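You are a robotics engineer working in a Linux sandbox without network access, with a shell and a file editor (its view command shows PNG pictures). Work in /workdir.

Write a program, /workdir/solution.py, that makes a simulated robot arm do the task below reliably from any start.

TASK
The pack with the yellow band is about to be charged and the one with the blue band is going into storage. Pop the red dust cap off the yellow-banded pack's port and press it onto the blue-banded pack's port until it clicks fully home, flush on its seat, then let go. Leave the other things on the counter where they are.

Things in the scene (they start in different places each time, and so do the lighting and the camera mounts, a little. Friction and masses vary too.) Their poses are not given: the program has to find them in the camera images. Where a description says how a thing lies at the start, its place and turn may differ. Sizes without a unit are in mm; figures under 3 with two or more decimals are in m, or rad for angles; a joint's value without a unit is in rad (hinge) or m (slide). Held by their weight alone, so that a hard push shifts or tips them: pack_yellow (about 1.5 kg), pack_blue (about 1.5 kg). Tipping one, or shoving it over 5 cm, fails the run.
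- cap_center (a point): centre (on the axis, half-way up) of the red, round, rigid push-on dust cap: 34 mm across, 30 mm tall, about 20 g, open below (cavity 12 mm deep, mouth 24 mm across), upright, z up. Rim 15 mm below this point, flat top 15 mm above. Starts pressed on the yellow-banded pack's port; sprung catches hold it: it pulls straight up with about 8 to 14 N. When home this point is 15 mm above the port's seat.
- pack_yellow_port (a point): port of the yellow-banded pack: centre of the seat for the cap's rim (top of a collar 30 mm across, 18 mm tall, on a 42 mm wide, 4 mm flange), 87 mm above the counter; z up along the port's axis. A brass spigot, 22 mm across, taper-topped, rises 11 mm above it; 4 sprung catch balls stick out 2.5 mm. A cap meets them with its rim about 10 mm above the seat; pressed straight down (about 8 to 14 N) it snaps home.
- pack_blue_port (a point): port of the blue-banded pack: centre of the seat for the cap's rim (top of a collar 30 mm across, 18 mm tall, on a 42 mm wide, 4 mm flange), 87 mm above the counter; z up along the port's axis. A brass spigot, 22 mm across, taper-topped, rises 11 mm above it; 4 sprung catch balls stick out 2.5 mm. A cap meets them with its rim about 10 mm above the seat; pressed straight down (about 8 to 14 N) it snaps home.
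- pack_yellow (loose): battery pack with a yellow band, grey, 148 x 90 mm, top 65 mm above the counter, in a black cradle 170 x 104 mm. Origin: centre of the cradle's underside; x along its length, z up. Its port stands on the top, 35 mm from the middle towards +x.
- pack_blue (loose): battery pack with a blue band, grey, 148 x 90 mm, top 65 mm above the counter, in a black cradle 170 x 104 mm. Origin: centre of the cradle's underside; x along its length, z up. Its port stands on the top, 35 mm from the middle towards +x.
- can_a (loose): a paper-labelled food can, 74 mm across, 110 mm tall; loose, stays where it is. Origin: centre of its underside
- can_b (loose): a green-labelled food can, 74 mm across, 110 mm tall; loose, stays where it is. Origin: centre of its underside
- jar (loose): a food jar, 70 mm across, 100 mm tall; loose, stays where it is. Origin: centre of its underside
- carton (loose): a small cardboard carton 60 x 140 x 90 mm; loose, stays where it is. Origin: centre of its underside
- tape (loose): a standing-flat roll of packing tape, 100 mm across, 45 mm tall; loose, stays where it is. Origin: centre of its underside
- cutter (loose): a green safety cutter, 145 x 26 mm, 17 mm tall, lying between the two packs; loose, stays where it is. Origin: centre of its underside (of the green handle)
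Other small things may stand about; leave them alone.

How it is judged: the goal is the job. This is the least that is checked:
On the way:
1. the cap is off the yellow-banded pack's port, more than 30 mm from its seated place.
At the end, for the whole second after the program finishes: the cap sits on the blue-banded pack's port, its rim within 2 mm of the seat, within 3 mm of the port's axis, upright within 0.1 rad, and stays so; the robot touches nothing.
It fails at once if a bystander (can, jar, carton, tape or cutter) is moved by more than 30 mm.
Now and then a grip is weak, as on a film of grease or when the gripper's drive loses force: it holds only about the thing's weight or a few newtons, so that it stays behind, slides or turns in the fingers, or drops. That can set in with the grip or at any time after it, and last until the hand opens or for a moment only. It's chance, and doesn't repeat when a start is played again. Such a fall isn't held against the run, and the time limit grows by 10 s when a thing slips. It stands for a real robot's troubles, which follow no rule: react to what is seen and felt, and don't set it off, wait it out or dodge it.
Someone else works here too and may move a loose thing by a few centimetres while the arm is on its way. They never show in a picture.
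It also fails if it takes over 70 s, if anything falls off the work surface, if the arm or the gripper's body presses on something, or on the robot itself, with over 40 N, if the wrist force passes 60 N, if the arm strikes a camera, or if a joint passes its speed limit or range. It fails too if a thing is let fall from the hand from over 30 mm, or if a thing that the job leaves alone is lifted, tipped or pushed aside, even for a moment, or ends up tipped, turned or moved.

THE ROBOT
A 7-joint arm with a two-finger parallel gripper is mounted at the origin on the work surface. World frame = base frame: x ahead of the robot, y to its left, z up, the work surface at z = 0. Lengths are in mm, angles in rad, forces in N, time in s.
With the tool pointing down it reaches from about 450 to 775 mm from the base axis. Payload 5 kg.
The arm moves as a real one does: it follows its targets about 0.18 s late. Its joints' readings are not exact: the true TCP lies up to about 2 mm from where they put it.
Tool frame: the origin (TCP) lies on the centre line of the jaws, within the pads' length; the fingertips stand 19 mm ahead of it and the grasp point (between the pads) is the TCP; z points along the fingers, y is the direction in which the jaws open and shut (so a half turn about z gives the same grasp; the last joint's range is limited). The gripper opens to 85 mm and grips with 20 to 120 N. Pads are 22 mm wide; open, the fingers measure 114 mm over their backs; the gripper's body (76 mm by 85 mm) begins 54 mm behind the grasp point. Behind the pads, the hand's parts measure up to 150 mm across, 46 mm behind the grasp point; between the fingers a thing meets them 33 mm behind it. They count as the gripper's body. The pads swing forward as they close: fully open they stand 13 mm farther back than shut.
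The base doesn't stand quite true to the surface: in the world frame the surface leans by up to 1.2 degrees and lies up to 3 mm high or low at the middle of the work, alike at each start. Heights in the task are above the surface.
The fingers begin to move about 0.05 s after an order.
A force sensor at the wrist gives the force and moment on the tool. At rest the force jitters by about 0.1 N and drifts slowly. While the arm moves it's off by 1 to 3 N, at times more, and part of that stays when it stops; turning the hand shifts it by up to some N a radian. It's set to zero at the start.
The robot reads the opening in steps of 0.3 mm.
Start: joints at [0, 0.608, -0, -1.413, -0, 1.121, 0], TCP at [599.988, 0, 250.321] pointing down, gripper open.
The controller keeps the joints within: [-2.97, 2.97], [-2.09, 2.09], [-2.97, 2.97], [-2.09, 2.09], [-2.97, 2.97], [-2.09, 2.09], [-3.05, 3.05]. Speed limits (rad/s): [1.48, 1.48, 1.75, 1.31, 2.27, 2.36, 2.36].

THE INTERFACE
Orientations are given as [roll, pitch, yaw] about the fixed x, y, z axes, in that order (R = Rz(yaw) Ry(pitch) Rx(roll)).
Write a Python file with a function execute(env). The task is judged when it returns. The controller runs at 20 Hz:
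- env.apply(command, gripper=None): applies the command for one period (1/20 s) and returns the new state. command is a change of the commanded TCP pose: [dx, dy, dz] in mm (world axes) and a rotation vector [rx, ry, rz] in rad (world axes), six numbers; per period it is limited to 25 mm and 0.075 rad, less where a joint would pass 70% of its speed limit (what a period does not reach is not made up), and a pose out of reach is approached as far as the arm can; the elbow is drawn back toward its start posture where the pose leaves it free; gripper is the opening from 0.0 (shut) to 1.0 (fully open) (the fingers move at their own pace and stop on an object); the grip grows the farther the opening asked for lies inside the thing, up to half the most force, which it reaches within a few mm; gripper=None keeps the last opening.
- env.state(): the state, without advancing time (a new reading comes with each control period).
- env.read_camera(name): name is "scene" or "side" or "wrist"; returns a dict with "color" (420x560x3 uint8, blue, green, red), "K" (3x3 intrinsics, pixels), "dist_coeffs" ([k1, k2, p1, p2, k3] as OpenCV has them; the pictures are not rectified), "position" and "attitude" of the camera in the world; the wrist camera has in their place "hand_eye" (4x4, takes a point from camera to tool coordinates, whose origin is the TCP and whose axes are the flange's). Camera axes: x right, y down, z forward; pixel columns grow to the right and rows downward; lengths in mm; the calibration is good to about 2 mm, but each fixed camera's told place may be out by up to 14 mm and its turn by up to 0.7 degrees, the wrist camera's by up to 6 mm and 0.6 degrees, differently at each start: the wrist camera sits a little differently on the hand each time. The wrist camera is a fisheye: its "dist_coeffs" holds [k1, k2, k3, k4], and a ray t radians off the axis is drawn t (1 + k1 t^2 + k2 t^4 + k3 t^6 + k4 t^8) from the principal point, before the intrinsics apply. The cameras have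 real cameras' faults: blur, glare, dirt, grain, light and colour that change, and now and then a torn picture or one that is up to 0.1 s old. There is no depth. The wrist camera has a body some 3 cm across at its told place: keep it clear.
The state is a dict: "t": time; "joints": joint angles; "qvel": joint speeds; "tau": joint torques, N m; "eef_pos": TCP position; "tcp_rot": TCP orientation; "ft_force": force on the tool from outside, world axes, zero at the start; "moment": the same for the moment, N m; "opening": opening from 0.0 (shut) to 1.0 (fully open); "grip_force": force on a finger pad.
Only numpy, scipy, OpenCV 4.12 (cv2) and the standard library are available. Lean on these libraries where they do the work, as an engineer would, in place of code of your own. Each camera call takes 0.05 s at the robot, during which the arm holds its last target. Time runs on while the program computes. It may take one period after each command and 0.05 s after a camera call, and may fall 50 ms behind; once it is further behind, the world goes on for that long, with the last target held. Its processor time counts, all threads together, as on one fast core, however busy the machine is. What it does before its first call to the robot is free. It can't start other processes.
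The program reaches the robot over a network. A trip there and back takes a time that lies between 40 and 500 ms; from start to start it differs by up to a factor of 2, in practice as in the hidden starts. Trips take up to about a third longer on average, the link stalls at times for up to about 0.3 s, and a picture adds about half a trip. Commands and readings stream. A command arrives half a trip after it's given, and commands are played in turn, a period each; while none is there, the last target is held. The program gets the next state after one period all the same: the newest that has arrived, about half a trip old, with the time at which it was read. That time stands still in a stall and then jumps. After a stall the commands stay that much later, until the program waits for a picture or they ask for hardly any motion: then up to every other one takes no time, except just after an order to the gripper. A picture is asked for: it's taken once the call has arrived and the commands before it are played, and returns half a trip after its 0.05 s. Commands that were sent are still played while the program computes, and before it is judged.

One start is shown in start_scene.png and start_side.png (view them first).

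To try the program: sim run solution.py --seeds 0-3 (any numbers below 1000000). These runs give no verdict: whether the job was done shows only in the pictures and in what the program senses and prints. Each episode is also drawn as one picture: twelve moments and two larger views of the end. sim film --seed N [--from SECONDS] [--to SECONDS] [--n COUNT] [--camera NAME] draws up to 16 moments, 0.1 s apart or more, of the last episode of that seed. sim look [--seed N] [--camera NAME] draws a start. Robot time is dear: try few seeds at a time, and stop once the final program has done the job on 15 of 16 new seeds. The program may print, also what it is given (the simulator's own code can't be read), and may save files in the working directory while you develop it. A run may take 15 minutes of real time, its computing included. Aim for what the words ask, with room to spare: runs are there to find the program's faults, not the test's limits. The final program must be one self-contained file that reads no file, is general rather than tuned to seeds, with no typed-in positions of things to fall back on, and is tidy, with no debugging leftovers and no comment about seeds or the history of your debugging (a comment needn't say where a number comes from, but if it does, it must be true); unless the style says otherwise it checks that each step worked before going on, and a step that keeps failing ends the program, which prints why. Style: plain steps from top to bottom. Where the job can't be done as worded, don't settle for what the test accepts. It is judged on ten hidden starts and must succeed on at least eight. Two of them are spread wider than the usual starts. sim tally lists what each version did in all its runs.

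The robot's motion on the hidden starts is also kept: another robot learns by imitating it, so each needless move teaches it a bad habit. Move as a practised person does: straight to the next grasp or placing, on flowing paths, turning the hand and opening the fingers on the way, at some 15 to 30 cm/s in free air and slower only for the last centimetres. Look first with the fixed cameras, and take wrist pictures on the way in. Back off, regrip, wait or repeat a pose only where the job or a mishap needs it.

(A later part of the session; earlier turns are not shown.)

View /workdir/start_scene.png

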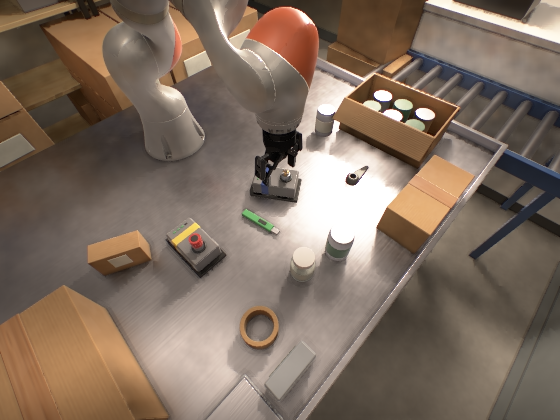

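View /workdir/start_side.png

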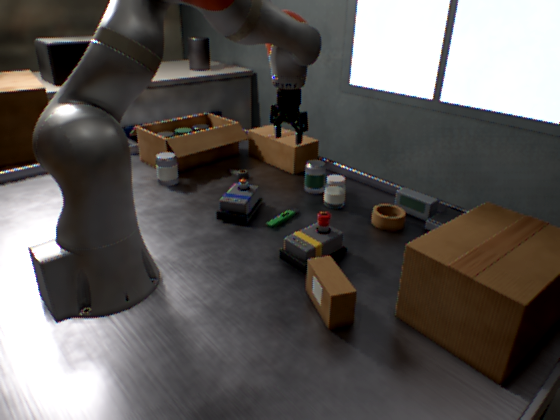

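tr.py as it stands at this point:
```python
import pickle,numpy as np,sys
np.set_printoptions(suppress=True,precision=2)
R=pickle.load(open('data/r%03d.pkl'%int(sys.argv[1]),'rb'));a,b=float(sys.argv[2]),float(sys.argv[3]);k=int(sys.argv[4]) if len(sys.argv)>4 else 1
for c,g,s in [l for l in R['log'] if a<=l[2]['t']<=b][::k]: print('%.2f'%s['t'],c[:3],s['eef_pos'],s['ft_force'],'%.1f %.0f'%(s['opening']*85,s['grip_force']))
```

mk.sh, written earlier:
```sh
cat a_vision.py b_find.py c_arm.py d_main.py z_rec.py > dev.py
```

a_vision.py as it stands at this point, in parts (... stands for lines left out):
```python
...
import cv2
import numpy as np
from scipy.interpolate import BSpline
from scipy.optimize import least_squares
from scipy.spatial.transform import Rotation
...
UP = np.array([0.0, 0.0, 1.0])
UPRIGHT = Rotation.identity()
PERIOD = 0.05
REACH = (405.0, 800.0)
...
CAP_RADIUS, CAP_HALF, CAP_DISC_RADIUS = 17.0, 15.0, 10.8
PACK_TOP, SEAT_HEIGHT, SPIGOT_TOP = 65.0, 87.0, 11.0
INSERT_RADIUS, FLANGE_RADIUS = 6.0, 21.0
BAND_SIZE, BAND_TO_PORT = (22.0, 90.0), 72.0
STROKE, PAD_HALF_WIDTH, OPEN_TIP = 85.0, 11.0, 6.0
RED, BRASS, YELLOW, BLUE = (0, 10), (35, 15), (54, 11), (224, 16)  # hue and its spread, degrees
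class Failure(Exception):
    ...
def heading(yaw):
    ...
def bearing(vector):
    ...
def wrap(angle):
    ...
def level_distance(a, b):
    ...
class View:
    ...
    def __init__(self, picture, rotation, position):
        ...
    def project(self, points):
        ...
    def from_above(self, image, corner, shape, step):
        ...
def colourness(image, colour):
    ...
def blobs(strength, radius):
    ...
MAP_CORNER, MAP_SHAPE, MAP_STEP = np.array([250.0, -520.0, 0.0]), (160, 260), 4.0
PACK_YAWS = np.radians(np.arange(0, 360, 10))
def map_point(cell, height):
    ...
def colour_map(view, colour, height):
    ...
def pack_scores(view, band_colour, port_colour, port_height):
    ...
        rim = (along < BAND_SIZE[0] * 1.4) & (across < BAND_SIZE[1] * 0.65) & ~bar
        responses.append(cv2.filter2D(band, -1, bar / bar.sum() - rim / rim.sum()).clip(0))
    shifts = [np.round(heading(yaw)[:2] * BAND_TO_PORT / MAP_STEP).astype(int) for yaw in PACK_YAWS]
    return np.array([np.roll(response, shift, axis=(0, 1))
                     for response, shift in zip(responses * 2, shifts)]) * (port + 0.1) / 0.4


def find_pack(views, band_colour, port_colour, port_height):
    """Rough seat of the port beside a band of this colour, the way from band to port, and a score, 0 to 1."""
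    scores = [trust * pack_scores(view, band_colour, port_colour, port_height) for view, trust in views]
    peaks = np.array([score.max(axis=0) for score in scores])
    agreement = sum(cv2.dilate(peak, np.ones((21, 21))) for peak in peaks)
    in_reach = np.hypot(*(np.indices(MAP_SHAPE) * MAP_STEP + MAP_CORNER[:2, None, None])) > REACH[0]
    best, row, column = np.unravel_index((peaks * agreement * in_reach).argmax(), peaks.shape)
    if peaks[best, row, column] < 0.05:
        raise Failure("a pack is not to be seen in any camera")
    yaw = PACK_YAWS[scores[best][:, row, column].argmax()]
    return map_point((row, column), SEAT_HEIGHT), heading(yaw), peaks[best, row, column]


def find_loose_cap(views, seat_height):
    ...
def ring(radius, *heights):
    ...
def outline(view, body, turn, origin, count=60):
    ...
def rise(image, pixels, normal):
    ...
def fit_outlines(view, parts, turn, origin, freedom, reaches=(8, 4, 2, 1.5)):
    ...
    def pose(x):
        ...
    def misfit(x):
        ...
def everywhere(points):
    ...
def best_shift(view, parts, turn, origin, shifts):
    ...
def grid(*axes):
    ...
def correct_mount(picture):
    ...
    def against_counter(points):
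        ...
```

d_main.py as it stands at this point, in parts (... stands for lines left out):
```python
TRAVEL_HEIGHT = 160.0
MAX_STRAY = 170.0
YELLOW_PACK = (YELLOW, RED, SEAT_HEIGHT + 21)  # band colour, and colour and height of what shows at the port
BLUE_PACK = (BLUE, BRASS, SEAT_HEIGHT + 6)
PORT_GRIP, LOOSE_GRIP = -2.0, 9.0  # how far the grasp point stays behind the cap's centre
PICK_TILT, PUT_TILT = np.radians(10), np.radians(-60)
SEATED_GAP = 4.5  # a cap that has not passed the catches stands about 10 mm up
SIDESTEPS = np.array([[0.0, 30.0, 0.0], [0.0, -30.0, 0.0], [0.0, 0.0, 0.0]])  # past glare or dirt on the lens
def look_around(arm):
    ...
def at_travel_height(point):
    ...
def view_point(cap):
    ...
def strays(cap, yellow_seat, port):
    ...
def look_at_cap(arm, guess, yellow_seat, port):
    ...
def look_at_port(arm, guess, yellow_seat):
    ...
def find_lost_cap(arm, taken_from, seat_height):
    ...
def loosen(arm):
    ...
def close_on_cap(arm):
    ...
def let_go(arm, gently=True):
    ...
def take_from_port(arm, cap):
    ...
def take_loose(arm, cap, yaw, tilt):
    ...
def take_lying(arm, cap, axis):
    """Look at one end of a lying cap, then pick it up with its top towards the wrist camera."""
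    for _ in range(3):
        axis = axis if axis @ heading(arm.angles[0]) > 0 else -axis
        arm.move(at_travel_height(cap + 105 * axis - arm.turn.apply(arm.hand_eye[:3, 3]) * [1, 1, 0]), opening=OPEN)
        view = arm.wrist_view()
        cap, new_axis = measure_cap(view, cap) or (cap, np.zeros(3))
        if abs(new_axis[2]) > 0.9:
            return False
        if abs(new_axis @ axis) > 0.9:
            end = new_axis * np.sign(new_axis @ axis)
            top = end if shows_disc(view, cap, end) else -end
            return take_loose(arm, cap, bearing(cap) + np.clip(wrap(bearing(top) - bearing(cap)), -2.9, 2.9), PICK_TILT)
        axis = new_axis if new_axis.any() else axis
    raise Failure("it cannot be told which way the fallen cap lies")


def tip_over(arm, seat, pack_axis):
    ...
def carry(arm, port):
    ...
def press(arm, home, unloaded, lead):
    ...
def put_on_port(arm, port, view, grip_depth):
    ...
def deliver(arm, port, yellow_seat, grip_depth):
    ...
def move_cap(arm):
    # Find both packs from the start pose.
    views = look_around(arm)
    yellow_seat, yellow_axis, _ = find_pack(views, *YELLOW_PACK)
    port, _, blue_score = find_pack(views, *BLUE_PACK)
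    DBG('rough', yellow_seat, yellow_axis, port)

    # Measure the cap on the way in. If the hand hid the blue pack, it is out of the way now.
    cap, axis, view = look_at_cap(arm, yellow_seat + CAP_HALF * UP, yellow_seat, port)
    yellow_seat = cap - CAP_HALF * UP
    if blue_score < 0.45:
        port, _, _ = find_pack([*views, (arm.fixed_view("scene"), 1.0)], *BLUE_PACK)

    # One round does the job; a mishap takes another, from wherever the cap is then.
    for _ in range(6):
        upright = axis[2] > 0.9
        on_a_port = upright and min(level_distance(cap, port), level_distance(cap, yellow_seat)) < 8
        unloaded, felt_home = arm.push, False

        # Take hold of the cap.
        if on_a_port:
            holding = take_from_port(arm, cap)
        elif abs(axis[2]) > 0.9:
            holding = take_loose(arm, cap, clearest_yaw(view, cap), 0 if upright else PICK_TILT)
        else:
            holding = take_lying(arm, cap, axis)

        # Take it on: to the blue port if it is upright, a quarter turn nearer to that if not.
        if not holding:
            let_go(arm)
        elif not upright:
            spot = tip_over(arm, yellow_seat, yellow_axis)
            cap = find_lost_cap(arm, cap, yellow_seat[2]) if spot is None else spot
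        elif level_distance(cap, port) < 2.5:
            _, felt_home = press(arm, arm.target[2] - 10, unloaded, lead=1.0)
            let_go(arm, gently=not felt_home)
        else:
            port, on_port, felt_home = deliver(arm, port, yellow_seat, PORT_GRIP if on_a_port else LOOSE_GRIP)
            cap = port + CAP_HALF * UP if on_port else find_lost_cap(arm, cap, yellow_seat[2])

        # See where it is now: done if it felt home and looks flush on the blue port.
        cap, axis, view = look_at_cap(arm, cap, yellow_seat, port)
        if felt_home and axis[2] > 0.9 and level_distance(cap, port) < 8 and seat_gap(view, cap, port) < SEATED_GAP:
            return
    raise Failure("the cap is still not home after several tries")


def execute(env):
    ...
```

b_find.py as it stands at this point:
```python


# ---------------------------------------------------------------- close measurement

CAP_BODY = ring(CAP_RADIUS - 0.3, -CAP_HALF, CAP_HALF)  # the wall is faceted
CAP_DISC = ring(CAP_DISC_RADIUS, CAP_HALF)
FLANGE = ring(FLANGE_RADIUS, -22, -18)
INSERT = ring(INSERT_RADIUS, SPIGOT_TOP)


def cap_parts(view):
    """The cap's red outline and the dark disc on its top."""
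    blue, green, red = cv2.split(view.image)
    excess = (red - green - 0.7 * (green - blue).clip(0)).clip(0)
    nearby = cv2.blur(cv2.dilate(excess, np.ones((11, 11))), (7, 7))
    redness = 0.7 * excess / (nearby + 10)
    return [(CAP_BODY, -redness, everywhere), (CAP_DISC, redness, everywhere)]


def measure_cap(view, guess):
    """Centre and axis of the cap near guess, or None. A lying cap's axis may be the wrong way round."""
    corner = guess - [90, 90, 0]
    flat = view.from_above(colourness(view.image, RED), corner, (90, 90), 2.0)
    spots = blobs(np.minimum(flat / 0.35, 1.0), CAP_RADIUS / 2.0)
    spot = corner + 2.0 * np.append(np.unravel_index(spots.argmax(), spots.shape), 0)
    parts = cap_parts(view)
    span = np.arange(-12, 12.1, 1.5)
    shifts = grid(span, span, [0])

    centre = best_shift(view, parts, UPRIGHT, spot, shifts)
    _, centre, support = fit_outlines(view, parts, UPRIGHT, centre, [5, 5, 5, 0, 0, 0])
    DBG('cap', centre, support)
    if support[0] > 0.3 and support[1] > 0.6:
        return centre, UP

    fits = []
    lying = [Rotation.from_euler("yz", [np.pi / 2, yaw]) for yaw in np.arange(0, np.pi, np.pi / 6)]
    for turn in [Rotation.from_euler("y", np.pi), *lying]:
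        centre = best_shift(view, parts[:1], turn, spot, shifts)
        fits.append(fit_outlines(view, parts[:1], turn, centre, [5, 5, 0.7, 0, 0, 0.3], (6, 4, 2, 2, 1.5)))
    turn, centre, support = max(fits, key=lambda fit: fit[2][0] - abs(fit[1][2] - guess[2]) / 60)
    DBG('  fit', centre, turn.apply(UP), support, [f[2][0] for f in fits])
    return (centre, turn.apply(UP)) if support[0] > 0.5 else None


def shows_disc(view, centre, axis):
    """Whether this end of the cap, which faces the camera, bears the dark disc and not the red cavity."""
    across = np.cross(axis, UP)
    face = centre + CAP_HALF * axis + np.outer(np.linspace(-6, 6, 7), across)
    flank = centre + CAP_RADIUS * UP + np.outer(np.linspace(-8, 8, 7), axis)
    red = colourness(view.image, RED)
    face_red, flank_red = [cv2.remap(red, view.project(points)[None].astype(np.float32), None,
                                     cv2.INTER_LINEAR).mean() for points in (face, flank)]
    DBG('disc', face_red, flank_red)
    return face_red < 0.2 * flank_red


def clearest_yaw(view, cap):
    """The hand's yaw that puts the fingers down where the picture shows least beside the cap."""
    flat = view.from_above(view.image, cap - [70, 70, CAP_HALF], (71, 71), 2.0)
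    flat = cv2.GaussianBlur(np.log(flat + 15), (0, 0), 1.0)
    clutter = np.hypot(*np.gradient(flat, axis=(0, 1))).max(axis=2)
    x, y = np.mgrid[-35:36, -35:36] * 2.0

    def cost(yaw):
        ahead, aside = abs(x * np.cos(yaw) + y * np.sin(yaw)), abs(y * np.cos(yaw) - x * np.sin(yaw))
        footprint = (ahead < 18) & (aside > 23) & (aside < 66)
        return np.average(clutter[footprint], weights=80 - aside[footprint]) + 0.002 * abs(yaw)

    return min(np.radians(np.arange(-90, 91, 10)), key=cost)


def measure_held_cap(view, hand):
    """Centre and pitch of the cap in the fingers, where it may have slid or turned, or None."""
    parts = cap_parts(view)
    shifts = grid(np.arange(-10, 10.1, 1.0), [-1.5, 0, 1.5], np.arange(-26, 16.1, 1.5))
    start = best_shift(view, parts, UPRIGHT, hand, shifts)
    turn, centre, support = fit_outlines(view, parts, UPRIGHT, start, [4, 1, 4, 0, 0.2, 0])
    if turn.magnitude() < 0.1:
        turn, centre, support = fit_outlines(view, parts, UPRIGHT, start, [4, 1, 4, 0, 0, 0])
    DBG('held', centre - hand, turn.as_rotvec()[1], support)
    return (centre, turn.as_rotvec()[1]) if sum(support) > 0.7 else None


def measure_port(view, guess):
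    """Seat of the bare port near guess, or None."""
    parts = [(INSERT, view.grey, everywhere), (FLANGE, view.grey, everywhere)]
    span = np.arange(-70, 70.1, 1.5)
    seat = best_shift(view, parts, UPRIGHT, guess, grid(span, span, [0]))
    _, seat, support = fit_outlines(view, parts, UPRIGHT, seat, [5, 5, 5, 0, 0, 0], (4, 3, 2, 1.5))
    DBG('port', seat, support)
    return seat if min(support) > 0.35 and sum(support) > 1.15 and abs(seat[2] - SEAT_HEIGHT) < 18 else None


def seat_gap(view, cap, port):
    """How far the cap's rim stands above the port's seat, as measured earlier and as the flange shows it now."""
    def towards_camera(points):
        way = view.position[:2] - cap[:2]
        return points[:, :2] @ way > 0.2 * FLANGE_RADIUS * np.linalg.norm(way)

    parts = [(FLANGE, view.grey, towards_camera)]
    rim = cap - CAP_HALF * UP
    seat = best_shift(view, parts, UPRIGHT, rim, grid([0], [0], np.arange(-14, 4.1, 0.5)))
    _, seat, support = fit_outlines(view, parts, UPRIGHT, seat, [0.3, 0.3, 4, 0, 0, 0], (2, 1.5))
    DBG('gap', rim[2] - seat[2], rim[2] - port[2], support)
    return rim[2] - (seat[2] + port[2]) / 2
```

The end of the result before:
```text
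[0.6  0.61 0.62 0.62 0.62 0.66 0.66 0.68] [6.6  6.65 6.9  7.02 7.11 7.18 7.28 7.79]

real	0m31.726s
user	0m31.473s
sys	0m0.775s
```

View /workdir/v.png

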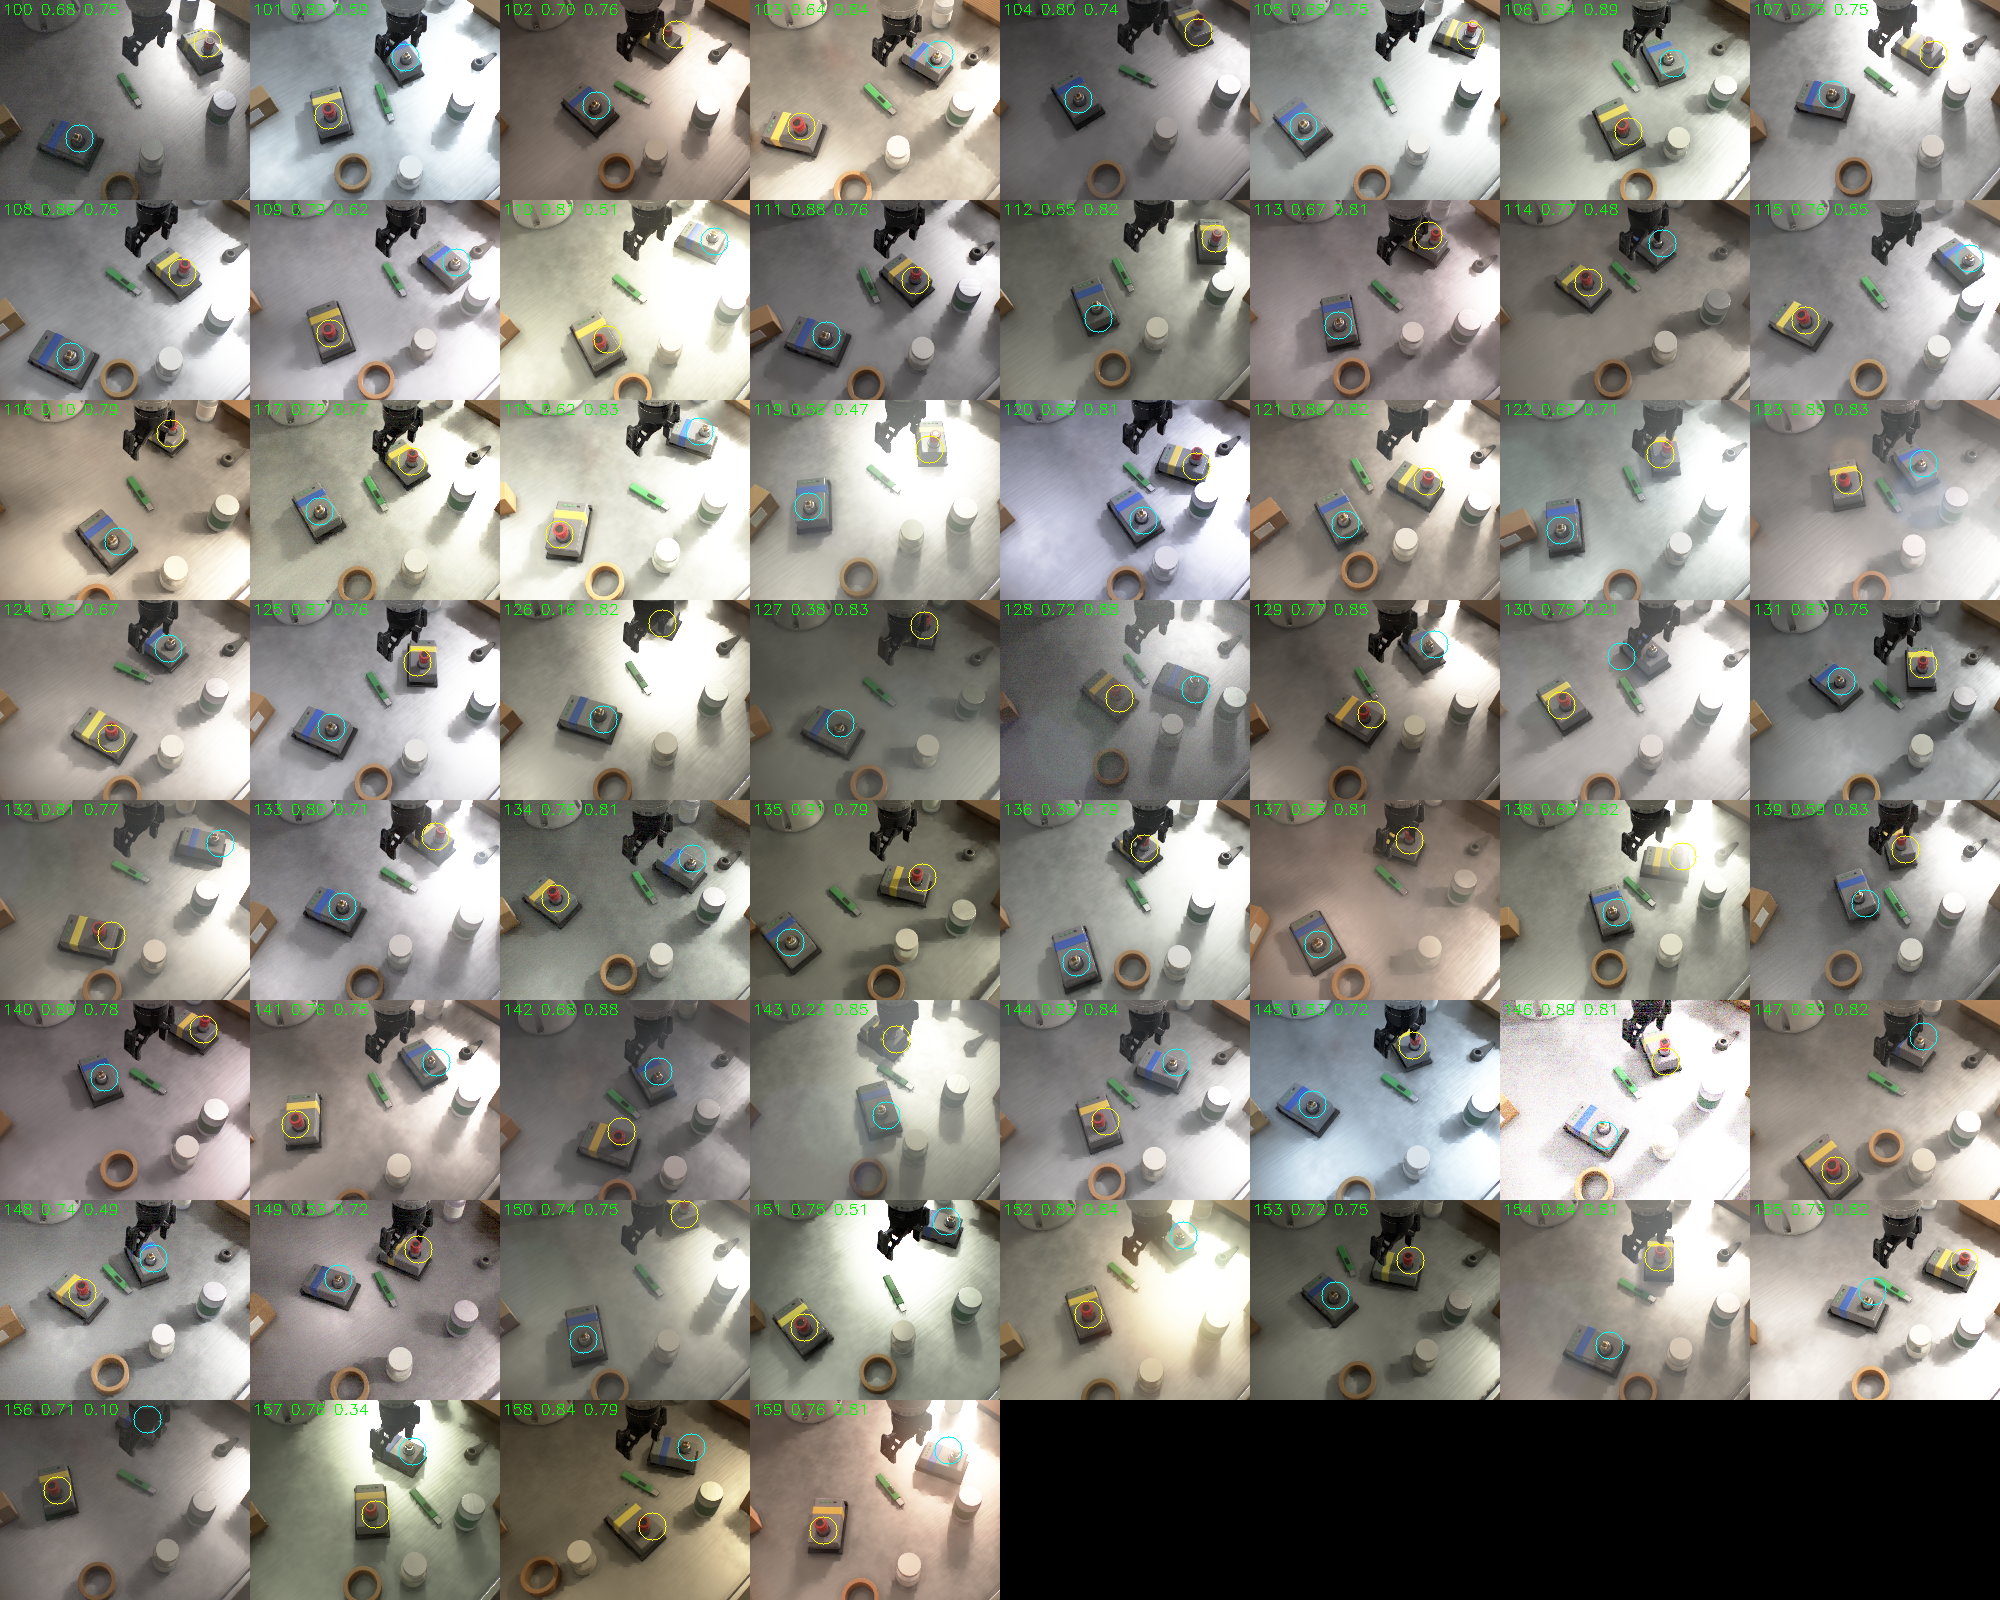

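```bash
cd /workdir; python3 - <<'E'
s=open('a_vision.py').read()
s=s.replace("def find_pack(views, band_colour, port_colour, port_height):","def find_pack(views, band_colour, port_colour, port_height, least_score=0.05):").replace("column] < 0.05:","column] < least_score:")
open('a_vision.py','w').write(s)
s=open('d_main.py').read()
s=s.replace("find_pack(views, *BLUE_PACK)","find_pack(views, *BLUE_PACK, least_score=0.0)").replace("DBG('rough', yellow_seat, yellow_axis, port)","DBG('rough', yellow_seat, yellow_axis, port, blue_score)")
open('d_main.py','w').write(s)
E
sh mk.sh; sim run dev.py --seeds 116,130,156,126 | grep -v -e mount
```

```text
seed 116: ran (16.07 s, 0.47 s of it while the program computed)
  peaks (forces smoothed over 0.04 s; joint_speed as a share of its limit): {'wrist_N': 13.24, 'joint_speed': 0.36}
  printed:
    data/r6662.pkl
    0.6 rough [482. 216.  87.] [0.98 0.17 0.  ] [ 682. -188.   87.] 0.7868766
    3.1 cap [469.95 218.51  96.92] [0.9 1. ]
    8.0 port [ 678.28 -190.7    83.4 ] [1.   0.63]
    8.0 held [-0.78 -0.13  1.48] 0.0 [0.58 0.9 ]
    10.7 touch -0.95
    12.9 press True 8.99 7.84 -1.09
    14.3 cap [ 678.45 -190.45   96.67] [0.88 1.  ]
    14.3 gap -0.4 -1.73 [0.89]
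    Done: the cap is home on the blue pack's port.
    weak [] [] 0
seed 130: ran (17.47 s, 0.69 s of it while the program computed)
  peaks (forces smoothed over 0.04 s; joint_speed as a share of its limit): {'wrist_N': 20.1, 'joint_speed': 0.37}; upsets: ['pack_blue was moved 34 mm at 2.2 s']
  printed:
    data/r4158.pkl
    0.7 rough [ 490. -236.   87.] [1. 0. 0.] [494.  60.  87.] 0.20729744
    3.5 cap [ 496.95 -236.08   98.71] [0.93 1.  ]
    8.6 port [524.39 109.22  82.01] [0.78 0.8 ]
    8.6 held [ 0.06  0.21 -5.16] 0.0 [0.47 0.98]
    11.3 touch 0.93
    14.0 press True 8.62 7.29 -1.01
    15.5 cap [524.17 109.18  96.76] [0.87 1.  ]
    15.5 gap 1.35 -0.25 [0.71]
    Done: the cap is home on the blue pack's port.
    weak [(7.5, 18), (7.6, 3), (7.6, 1)] [(7.5, 18), (7.6, 3), (7.6, 1)] 3
seed 156: ran (16.72 s, 0.54 s of it while the program computed)
  peaks (forces smoothed over 0.04 s; joint_speed as a share of its limit): {'wrist_N': 20.1, 'joint_speed': 0.4}; upsets: ['pack_blue was moved 20 mm at 7.9 s']
  printed:
    data/r3224.pkl
    0.7 rough [ 470. -236.   87.] [ 0.94 -0.34  0.  ] [438. 156.  87.] 0.09560586
    3.4 cap [ 459.94 -227.56   99.05] [0.9 1. ]
    8.7 port [403.26 191.16  83.18] [0.93 0.6 ]
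    8.7 held [-1.01 -0.07  1.47] 0.0 [0.37 0.97]
    11.6 touch -0.18
    13.4 press True 9.38 6.13 -0.2
    14.9 cap [403.63 191.39  97.28] [0.92 1.  ]
    14.9 gap -2.73 -0.91 [0.81]
    Done: the cap is home on the blue pack's port.
    weak [] [] 0
seed 126: ran (17.82 s, 0.38 s of it while the program computed)
  peaks (forces smoothed over 0.04 s; joint_speed as a share of its limit): {'wrist_N': 16.69, 'joint_speed': 0.37}; upsets: ['pack_blue was moved 18 mm at 7.7 s']
  printed:
    data/r8681.pkl
    0.8 rough [482. 220.  87.] [0.5  0.87 0.  ] [ 602. -176.   87.] 0.81808233
    3.5 cap [445.29 243.04  96.38] [0.93 1.  ]
    8.6 port [ 598.33 -164.52   83.94] [0.85 0.93]
    8.6 held [-0.38  0.24  2.47] 0.0 [0.58 1.  ]
    11.9 touch -0.77
    14.2 press True 8.42 7.06 -0.37
    15.9 cap [ 598.5  -164.82   97.18] [0.9 1. ]
    15.9 gap -0.78 -1.77 [0.81]
    Done: the cap is home on the blue pack's port.
    weak [(14.7, 1)] [(14.7, 1)] 1
seed 116 drawn, picture: /workdir/pics/film_43_116.png
seed 126 drawn, picture: /workdir/pics/film_43_126.png
seed 130 drawn, picture: /workdir/pics/film_43_130.png
seed 156 drawn, picture: /workdir/pics/film_43_156.png
4 run
```

```bash
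cd /workdir; python3 tr.py 3224 7.85 7.95 | head -1; python3 tr.py 8681 7.65 7.75 | head -1; python3 tr.py 2366 6.65 6.75 | head -1
cat a_vision.py b_find.py c_arm.py d_main.py | grep -v "DBG(" > solution.py
python3 - <<'E'
s=open('solution.py').read()
s=s.replace("_, seat, support = fit_outlines(view, parts, UPRIGHT, seat, [0.3","_, seat, _ = fit_outlines(view, parts, UPRIGHT, seat, [0.3")
s=s.replace('''            return take_loose(arm, cap, bearing(cap) + np.clip(wrap(bearing(top) - bearing(cap)), -2.9, 2.9), PICK_TILT)
''','''            last_joint = np.clip(wrap(bearing(top) - bearing(cap)), -2.9, 2.9)
            return take_loose(arm, cap, bearing(cap) + last_joint, PICK_TILT)
''')
open('solution.py','w').write(s)
E
awk 'length>120' solution.py; wc -l solution.py; sed -n '/the steps/,$p' solution.py
```

```text
7.88 [-1.35  7.88  0.  ] [411.53  60.89 167.01] [ 0.84 -0.77 -0.67] 32.4 61
7.68 [ 1.55 -5.56  0.  ] [524.53 -37.83 166.99] [ 0.07 -0.05 -0.52] 32.4 61
6.67 [ -5.01 -12.05   0.  ] [568.4   62.75 167.07] [-0.94  1.34  1.03] 32.4 61
749 solution.py
# ---------------------------------------------------------------- the steps

TRAVEL_HEIGHT = 160.0
MAX_STRAY = 170.0
YELLOW_PACK = (YELLOW, RED, SEAT_HEIGHT + 21)  # band colour, and colour and height of what shows at the port
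BLUE_PACK = (BLUE, BRASS, SEAT_HEIGHT + 6)
PORT_GRIP, LOOSE_GRIP = -2.0, 9.0  # how far the grasp point stays behind the cap's centre
PICK_TILT, PUT_TILT = np.radians(10), np.radians(-60)
SEATED_GAP = 4.5  # a cap that has not passed the catches stands about 10 mm up
SIDESTEPS = np.array([[0.0, 30.0, 0.0], [0.0, -30.0, 0.0], [0.0, 0.0, 0.0]])  # past glare or dirt on the lens


def look_around(arm):
    """A picture from each camera, with how far each is trusted."""
    return [(arm.fixed_view("scene"), 0.95), (arm.fixed_view("side"), 0.5), (arm.wrist_view(), 1.0)]


def at_travel_height(point):
    return np.append(point[:2], max(point[2], TRAVEL_HEIGHT))


def view_point(cap):
    """Where the wrist camera looks from on the way in: just short of the cap's place, and above it."""
    point = cap + [-40.0, 0.0, 65.0]
    point[:2] *= max(1.0, REACH[0] / np.linalg.norm(point[:2]))
    return at_travel_height(point)


def strays(cap, yellow_seat, port):
    """Whether the cap is out of reach, or so far from the packs that taller things may stand by it."""
    between_packs = np.linspace(yellow_seat, port, 30)
    return (np.linalg.norm((between_packs - cap)[:, :2], axis=1).min() > MAX_STRAY
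            or not REACH[0] < np.linalg.norm(cap[:2]) < REACH[1])


def look_at_cap(arm, guess, yellow_seat, port):
    """Measure the cap from above, going there if need be. Returns its centre, its axis and the picture."""
    sidestep = np.zeros(3)
    for next_sidestep in SIDESTEPS:
        if strays(guess, yellow_seat, port):
            raise Failure("the cap lies where the hand cannot safely follow")
        if sidestep.any() or np.linalg.norm(arm.target - view_point(guess)) > 60:
            arm.move(view_point(guess) + sidestep, opening=OPEN)
        view = arm.wrist_view()
        found = measure_cap(view, guess)
        if found and np.linalg.norm(found[0] - guess) < 60:
            return *found, view
        guess = found[0] if found else find_loose_cap(look_around(arm), yellow_seat[2])
        sidestep = next_sidestep
    raise Failure("the cap cannot be made out from close by")


def look_at_port(arm, guess, yellow_seat):
    """Measure the blue pack's port from its view point. Returns its seat and the picture."""
    for sidestep in SIDESTEPS:
        view = arm.wrist_view()
        seat = measure_port(view, guess)
        if seat is not None and level_distance(seat, yellow_seat) > 60:
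            return seat, view
        guess, _, _ = find_pack(look_around(arm), *BLUE_PACK)
        arm.move(view_point(guess + CAP_HALF * UP) + sidestep)
    raise Failure("the blue pack's port cannot be made out from close by")


def find_lost_cap(arm, taken_from, seat_height):
    """Where to look for a cap that has left the fingers."""
    if level_distance(arm.position, taken_from) < 60:
        arm.move(view_point(taken_from), angles=(arm.angles[0], 0), opening=OPEN)
        return taken_from
    arm.move(at_travel_height(arm.target), angles=(arm.angles[0], 0), opening=OPEN)
    return find_loose_cap(look_around(arm), seat_height)


def loosen(arm):
    """Ease the pads off the cap: opened at once, they flick over a cap that the catches do not hold."""
    for opening in np.arange(31.0, 36.1, 0.35):
        arm.step(opening=opening)
    arm.wait(0.2)


def close_on_cap(arm):
    """Shut the fingers, afresh if the grip comes out weak. Returns whether they hold firmly."""
    arm.wait(0.2)  # the arm trails its target
    for _ in range(2):
        if arm.wait(1.2, arm.grips_firmly, SHUT):
            return True
        if arm.is_empty():
            break
        loosen(arm)
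        arm.wait(1.0, lambda: arm.opening > 37, AJAR)
    return False


def let_go(arm, gently=True):
    """Open the fingers and draw the hand back and up, level again."""
    if gently:
        loosen(arm)
    if not arm.wait(1.5, lambda: arm.opening > 34.5, OPEN if arm.angles[1] == 0 else AJAR):
        raise Failure("the fingers do not open")
    clear = arm.target - 30 * arm.turn.apply(UP)
    arm.move(clear, at_travel_height(clear + 30 * UP), angles=(arm.angles[0], 0))


def take_from_port(arm, cap):
    grip = cap + PORT_GRIP * UP
    arm.move(grip + 42 * UP, grip, opening=OPEN)
    return close_on_cap(arm)


def take_loose(arm, cap, yaw, tilt):
    """Pick up a cap that stands or lies free, with the fingertips clear of what it rests on."""
    grip = cap - LOOSE_GRIP * hand_turn(yaw, tilt).apply(UP)
    arm.move(at_travel_height(grip), angles=(yaw, tilt), opening=AJAR)
    arm.settle()
    arm.sync()
    unloaded = arm.push
    if not arm.move(grip + 50 * UP, grip, speed=160, stop=lambda: arm.push - unloaded > 8):
        arm.move(at_travel_height(arm.target))
        raise Failure("something is in the way of the fingers beside the cap")
    return close_on_cap(arm) and arm.move(at_travel_height(grip), stop=arm.is_empty)


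def take_lying(arm, cap, axis):
    """Look at one end of a lying cap, then pick it up with its top towards the wrist camera."""
    for _ in range(3):
        axis = axis if axis @ heading(arm.angles[0]) > 0 else -axis
        arm.move(at_travel_height(cap + 105 * axis - arm.turn.apply(arm.hand_eye[:3, 3]) * [1, 1, 0]), opening=OPEN)
        view = arm.wrist_view()
        cap, new_axis = measure_cap(view, cap) or (cap, np.zeros(3))
        if abs(new_axis[2]) > 0.9:
            return False
        if abs(new_axis @ axis) > 0.9:
            end = new_axis * np.sign(new_axis @ axis)
            top = end if shows_disc(view, cap, end) else -end
            last_joint = np.clip(wrap(bearing(top) - bearing(cap)), -2.9, 2.9)
            return take_loose(arm, cap, bearing(cap) + last_joint, PICK_TILT)
        axis = new_axis if new_axis.any() else axis
    raise Failure("it cannot be told which way the fallen cap lies")


def tip_over(arm, seat, pack_axis):
    """Set the held cap down on the flat of a pack, turned by most of a quarter turn; it topples the rest.

    The wrist leans sideways, away from that pack's port. Returns where the cap is, or None if it is lost.
    """
    spot = seat - 62 * pack_axis + (PACK_TOP - SEAT_HEIGHT + CAP_HALF + 1) * UP
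    yaw = bearing(spot) + np.copysign(np.radians(80), wrap(bearing(pack_axis) - bearing(spot)))
    hand = spot + 4 * UP - LOOSE_GRIP * hand_turn(yaw, PUT_TILT).apply(UP)
    if not (arm.move(at_travel_height(hand), angles=(yaw, 0), stop=arm.is_empty)
            and arm.move(hand + 45 * UP, angles=(yaw, PUT_TILT), stop=arm.is_empty)):
        return None
    arm.settle()
    arm.sync()
    unloaded = arm.push
    arm.move(hand + 6 * UP, speed=120)
    for _ in range(100):
        if arm.push - unloaded > 3 or arm.position[2] < hand[2] + 1:
            break
        arm.creep(1.4)
    arm.ease()
    let_go(arm)
    return spot


def carry(arm, port):
    """Straight up, then over to the port's view point. Returns False if the cap is lost on the way."""
    goal = view_point(port + CAP_HALF * UP)
    over = np.append(arm.target[:2], max(goal[2], arm.target[2]))
    bend = over + (goal - over) * min(0.5, 60 / (np.linalg.norm(goal - over) + 1e-6))
    return arm.move(over, bend, goal, angles=(0, 0), stop=arm.is_empty)


def press(arm, home, unloaded, lead):
    """Press the cap through the catches onto its seat; home is the hand's expected height there.

    The catches resist, then give way about 4.5 mm above the seat, which is then felt for gently.
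    Returns whether the cap clicked, and whether it met a firm stop.
    """
    peak, clicked, lowest = 0.0, False, home + 3
    for _ in range(300):
        push, height = arm.push - unloaded, arm.position[2]
        if not clicked and push > max(3.0, 0.3 * peak):
            peak, home, lowest = max(peak, push), height - 4.4, height - 7.5
        elif peak > 5:
            clicked = True
        stopped = push > (6 if clicked else 20)
        if stopped or height < lowest or arm.is_empty():
            break
        arm.creep(np.clip(height - home - 0.3, 0.7, lead) if clicked else lead)
    arm.ease()
    return clicked, stopped


def put_on_port(arm, port, view, grip_depth):
    """Bring the held cap down on the port. Returns whether it is on the port, and whether it felt home."""
    held = measure_held_cap(view, arm.position)
    centre, pitch = held or (arm.position - grip_depth * UP, 0.0)
    unloaded, offset = arm.push, centre - arm.position
    home = port + CAP_HALF * UP - Rotation.from_euler("y", -pitch).apply(offset)
    arm.move(home + 36 * UP, home + 13 * UP, angles=(0, -pitch), end_speed=8)
    clicked, stopped = press(arm, home[2], unloaded, lead=3.0 if held else 1.0)
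    if clicked or stopped:
        return clicked, clicked and stopped

    # Nothing firm was felt: either the cap rests on the catches and slides in the fingers, or it missed.
    if not arm.grips_firmly():
        return True, False
    held = measure_held_cap(arm.wrist_view(), arm.position)
    return held is not None and held[0][2] - arm.position[2] > offset[2] + 2, False


def deliver(arm, port, yellow_seat, grip_depth):
    """Carry the cap to the blue port, press it on and let go.

    Returns the port's seat, whether the cap was left on it (or else lost), and whether it felt home.
    """
    for _ in range(3):
        if not carry(arm, port):
            return port, False, False
        port, view = look_at_port(arm, port, yellow_seat)
        if arm.is_empty():
            return port, False, False
        on_port, felt_home = put_on_port(arm, port, view, grip_depth)
        if on_port:
            let_go(arm, gently=not felt_home)
            return port, True, felt_home
    raise Failure("the cap does not go onto the blue pack's port")


def move_cap(arm):
    # Find both packs from the start pose.
    views = look_around(arm)
    yellow_seat, yellow_axis, _ = find_pack(views, *YELLOW_PACK)
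    port, _, blue_score = find_pack(views, *BLUE_PACK, least_score=0.0)

    # Measure the cap on the way in. If the hand hid the blue pack, it is out of the way now.
    cap, axis, view = look_at_cap(arm, yellow_seat + CAP_HALF * UP, yellow_seat, port)
    yellow_seat = cap - CAP_HALF * UP
    if blue_score < 0.45:
        port, _, _ = find_pack([*views, (arm.fixed_view("scene"), 1.0)], *BLUE_PACK)

    # One round does the job; a mishap takes another, from wherever the cap is then.
    for _ in range(6):
        upright = axis[2] > 0.9
        on_a_port = upright and min(level_distance(cap, port), level_distance(cap, yellow_seat)) < 8
        unloaded, felt_home = arm.push, False

        # Take hold of the cap.
        if on_a_port:
            holding = take_from_port(arm, cap)
        elif abs(axis[2]) > 0.9:
            holding = take_loose(arm, cap, clearest_yaw(view, cap), 0 if upright else PICK_TILT)
        else:
            holding = take_lying(arm, cap, axis)

        # Take it on: to the blue port if it is upright, a quarter turn nearer to that if not.
        if not holding:
            let_go(arm)
        elif not upright:
            spot = tip_over(arm, yellow_seat, yellow_axis)
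            cap = find_lost_cap(arm, cap, yellow_seat[2]) if spot is None else spot
        elif level_distance(cap, port) < 2.5:
            _, felt_home = press(arm, arm.target[2] - 10, unloaded, lead=1.0)
            let_go(arm, gently=not felt_home)
        else:
            port, on_port, felt_home = deliver(arm, port, yellow_seat, PORT_GRIP if on_a_port else LOOSE_GRIP)
            cap = port + CAP_HALF * UP if on_port else find_lost_cap(arm, cap, yellow_seat[2])

        # See where it is now: done if it felt home and looks flush on the blue port.
        cap, axis, view = look_at_cap(arm, cap, yellow_seat, port)
        if felt_home and axis[2] > 0.9 and level_distance(cap, port) < 8 and seat_gap(view, cap, port) < SEATED_GAP:
            return
    raise Failure("the cap is still not home after several tries")


def execute(env):
    try:
        move_cap(Arm(env))
        print("Done: the cap is home on the blue pack's port.")
    except Failure as failure:
        print(f"Stopped: {failure}.")
```

```bash
cd /workdir; python3 - <<'E'
s=open('d_main.py').read()
a=s.index('def press(');b=s.index('def put_on_port(')
s=s[:a]+'''def press(arm, home, unloaded, careful):
    """Press the cap through the catches onto its seat; home is the hand's expected height there.

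    The catches resist, then give way about 4.5 mm above the seat, which is then felt for gently.
    Returns whether the cap clicked, and whether it met a firm stop.
    """
    gentle = 0.7 * max(1.0, np.linalg.norm(arm.target[:2]) / 600) ** 2  # the arm is softer far out
    lead = 1.4 * gentle if careful else 3.0
    peak, clicked, lowest, floor = 0.0, False, home + 3, home - 6
    for _ in range(300):
        push, height = arm.push - unloaded, arm.position[2]
        if push > 3:
            lowest = np.clip(height - 7.5, floor, lowest)
        if not clicked and push > max(3.0, 0.3 * peak):
            if peak == 0: DBG('touch', height - 8.7 - home)
            peak, home = max(peak, push), height - 4.4
        elif peak > 5:
            clicked = True
        stopped = push > (12 if clicked else 20)
        if stopped or height < lowest or arm.is_empty():
            break
        arm.creep(np.clip(height - home - 0.3, gentle, lead) if clicked else lead)
    DBG('press', clicked, peak, push, height - home)
    arm.ease()
    return clicked, stopped


'''+s[b:]
s=s.replace("lead=3.0 if held else 1.0","careful=held is None").replace("unloaded, lead=1.0)","unloaded, careful=True)")
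s=s.replace('''        if found and np.linalg.norm(found[0] - guess) < 60:''','''        if found and found[1][2] < 0.9 and found[0][2] > yellow_seat[2] + 3:
            found = None  # a toppled cap cannot rest that high
        if found and np.linalg.norm(found[0] - guess) < 60:''')
s=s.replace('''            return take_loose(arm, cap, bearing(cap) + np.clip(wrap(bearing(top) - bearing(cap)), -2.9, 2.9), PICK_TILT)
''','''            within_joint_range = np.clip(wrap(bearing(top) - bearing(cap)), -2.9, 2.9)
            return take_loose(arm, cap, bearing(cap) + within_joint_range, PICK_TILT)
''')
open('d_main.py','w').write(s)
s=open('b_find.py').read()
s=s.replace("_, seat, support = fit_outlines(view, parts, UPRIGHT, seat, [0.3","_, seat, _ = fit_outlines(view, parts, UPRIGHT, seat, [0.3").replace("rim[2] - port[2], support)","rim[2] - port[2])")
open('b_find.py','w').write(s)
E
sh mk.sh; cat dev.py z_slip.py > devslip.py; cat dev.py z_drop.py > devdrop.py; sim run devslip.py --seeds 16,29 | grep -v -e mount -e rough; sim run devdrop.py --seeds 30-31 | grep -v -e mount -e rough
```

```text
seed 16: ran (21.84 s, 0.62 s of it while the program computed)
  peaks (forces smoothed over 0.04 s; joint_speed as a share of its limit): {'wrist_N': 15.78, 'joint_speed': 0.34}; upsets: ['pack_blue was moved 20 mm at 6.1 s']
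  printed:
    data/r2794.pkl
    2.9 cap [ 613.85 -219.44   97.23] [0.92 1.  ]
    7.4 port [704.84 159.17  78.6 ] [1.  0.9]
    7.4 held [ 0.51  0.01 -0.34] 0.0 [0.6  0.93]
    10.9 press False 0.0 0.84 2.69
    13.0 cap [703.71 158.67 103.7 ] [0.73 1.  ]
    15.0 touch 1.28
    18.6 press True 8.71 12.15 0.21
    20.0 cap [705.05 159.65  94.93] [0.9 1. ]
    20.0 gap -1.3 1.33
    Done: the cap is home on the blue pack's port.
    weak [(5.2, 25), (11.2, 4), (11.5, 20)] [(11.6, 10), (11.6, 3), (11.7, 0)] 6
seed 29: ran (25.66 s, 0.81 s of it while the program computed)
  peaks (forces smoothed over 0.04 s; joint_speed as a share of its limit): {'wrist_N': 16.55, 'joint_speed': 0.32}
  printed:
    data/r2391.pkl
    3.2 cap [619.42 189.49  95.41] [0.95 1.  ]
    8.4 port [ 618.04 -318.7    84.11] [0.85 0.65]
    8.4 held [0.13 0.18 2.71] 0.0 [0.57 0.73]
    11.2 touch -0.49
    14.0 press True 7.81 0.1 -3.11
    16.1 cap [ 617.33 -318.27  107.56] [0.88 0.97]
    18.2 touch 1.12
    22.3 press True 8.2 12.26 -1.08
    23.8 cap [ 617.76 -318.22   97.9 ] [0.8  0.98]
    23.8 gap 0.12 -1.2
    Done: the cap is home on the blue pack's port.
    weak [(14.6, 15), (14.7, 7), (14.7, 1)] [(14.7, 1), (14.8, 0), (14.8, 0)] 5
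seed 16 drawn, picture: /workdir/pics/film_45_16.png
seed 29 drawn, picture: /workdir/pics/film_45_29.png
2 run
seed 30: stopped at 16.72 s: the arm or the gripper's body pressed on something with over 40 N (gripper body on pack_blue_c2) (16.72 s, 0.65 s of it while the program computed)
  peaks (forces smoothed over 0.04 s; joint_speed as a share of its limit): {'wrist_N': 37.2, 'joint_speed': 0.54}
  printed:
    data/r945.pkl
    3.2 cap [498.66 107.94  97.41] [0.95 1.  ]
    7.1 LOST
    8.1 loose [610.   -60.    11.41] 0.62
    10.1 cap [605.28 -69.23   9.5 ] [0.5 0. ]
    10.1   fit [604.73 -68.18  11.22] [0.32 0.95 0.  ] [0.93] [0.55 0.75 0.92 0.93 0.93 0.77 0.75]
    11.9 cap [604.63 -67.51  13.31] [0.52 0.  ]
    11.9   fit [603.7  -69.73   8.46] [0.31 0.95 0.  ] [0.98] [0.57 0.77 0.27 0.98 0.98 0.45 0.73]
    11.9 disc 0.6763219 0.59697753
    weak [(6.7, 1)] [(6.7, 1)] 1
seed 31: ran (57.48 s, 1.14 s of it while the program computed)
  peaks (forces smoothed over 0.04 s; joint_speed as a share of its limit): {'wrist_N': 21.19, 'joint_speed': 0.54}; upsets: ['pack_blue was moved 18 mm at 46.8 s']
  printed:
    data/r3616.pkl
    4.1 cap [ 573.13 -340.78   99.01] [0.82 1.  ]
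    8.0 LOST
    8.9 loose [598.   -96.    13.01] 0.72
    11.0 cap [604.3  -96.58   8.56] [0.8  0.32]
    11.0   fit [604.33 -96.61  12.34] [ 0. -0. -1.] [0.95] [0.95 0.4  0.48 0.43 0.52 0.47 0.48]
    22.1 set down [ 0.07 -0.4   0.83] 0.96 [-1.32  1.24  0.49 -1.32  0.67  1.13 -2.3 ]
    25.5 cap [ 507.86 -360.16   64.36] [0.28 0.  ]
    25.5   fit [ 509.74 -356.98   77.79] [0.71 0.7  0.  ] [0.72] [0.5  0.32 0.72 0.72 0.17 0.68 0.73]
    27.5 cap [ 508.37 -358.27   74.22] [0.45 0.  ]
    27.5   fit [ 508.24 -356.12   77.41] [0.71 0.7  0.  ] [0.7] [0.42 0.27 0.68 0.7  0.3  0.43 0.32]
    27.5 disc 2.0002767e-06 0.47919172
    36.0 set down [ 0.07 -0.3   0.78] 0.21 [-1.32  1.23  0.51 -1.32  0.65  1.11 -2.28]
    39.4 cap [ 510.43 -354.47   76.5 ] [0.63 1.  ]
    47.8 port [514.11 253.97  81.82] [0.85 0.5 ]
    47.8 held [-0.82  0.11 -9.14] 0.0 [0.48 0.95]
    50.8 touch 0.06
    53.9 press True 9.12 12.51 -0.76
    55.5 cap [515.   254.1   97.87] [0.75 0.97]
    55.5 gap -3.75 1.06
    Done: the cap is home on the blue pack's port.
    weak [(7.9, 0), (22.8, 19), (22.8, 15)] [(36.8, 4), (36.9, 0), (36.9, 0)] 12
seed 30 drawn, picture: /workdir/pics/film_47_30.png
seed 31 drawn, picture: /workdir/pics/film_47_31.png
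2 run
```

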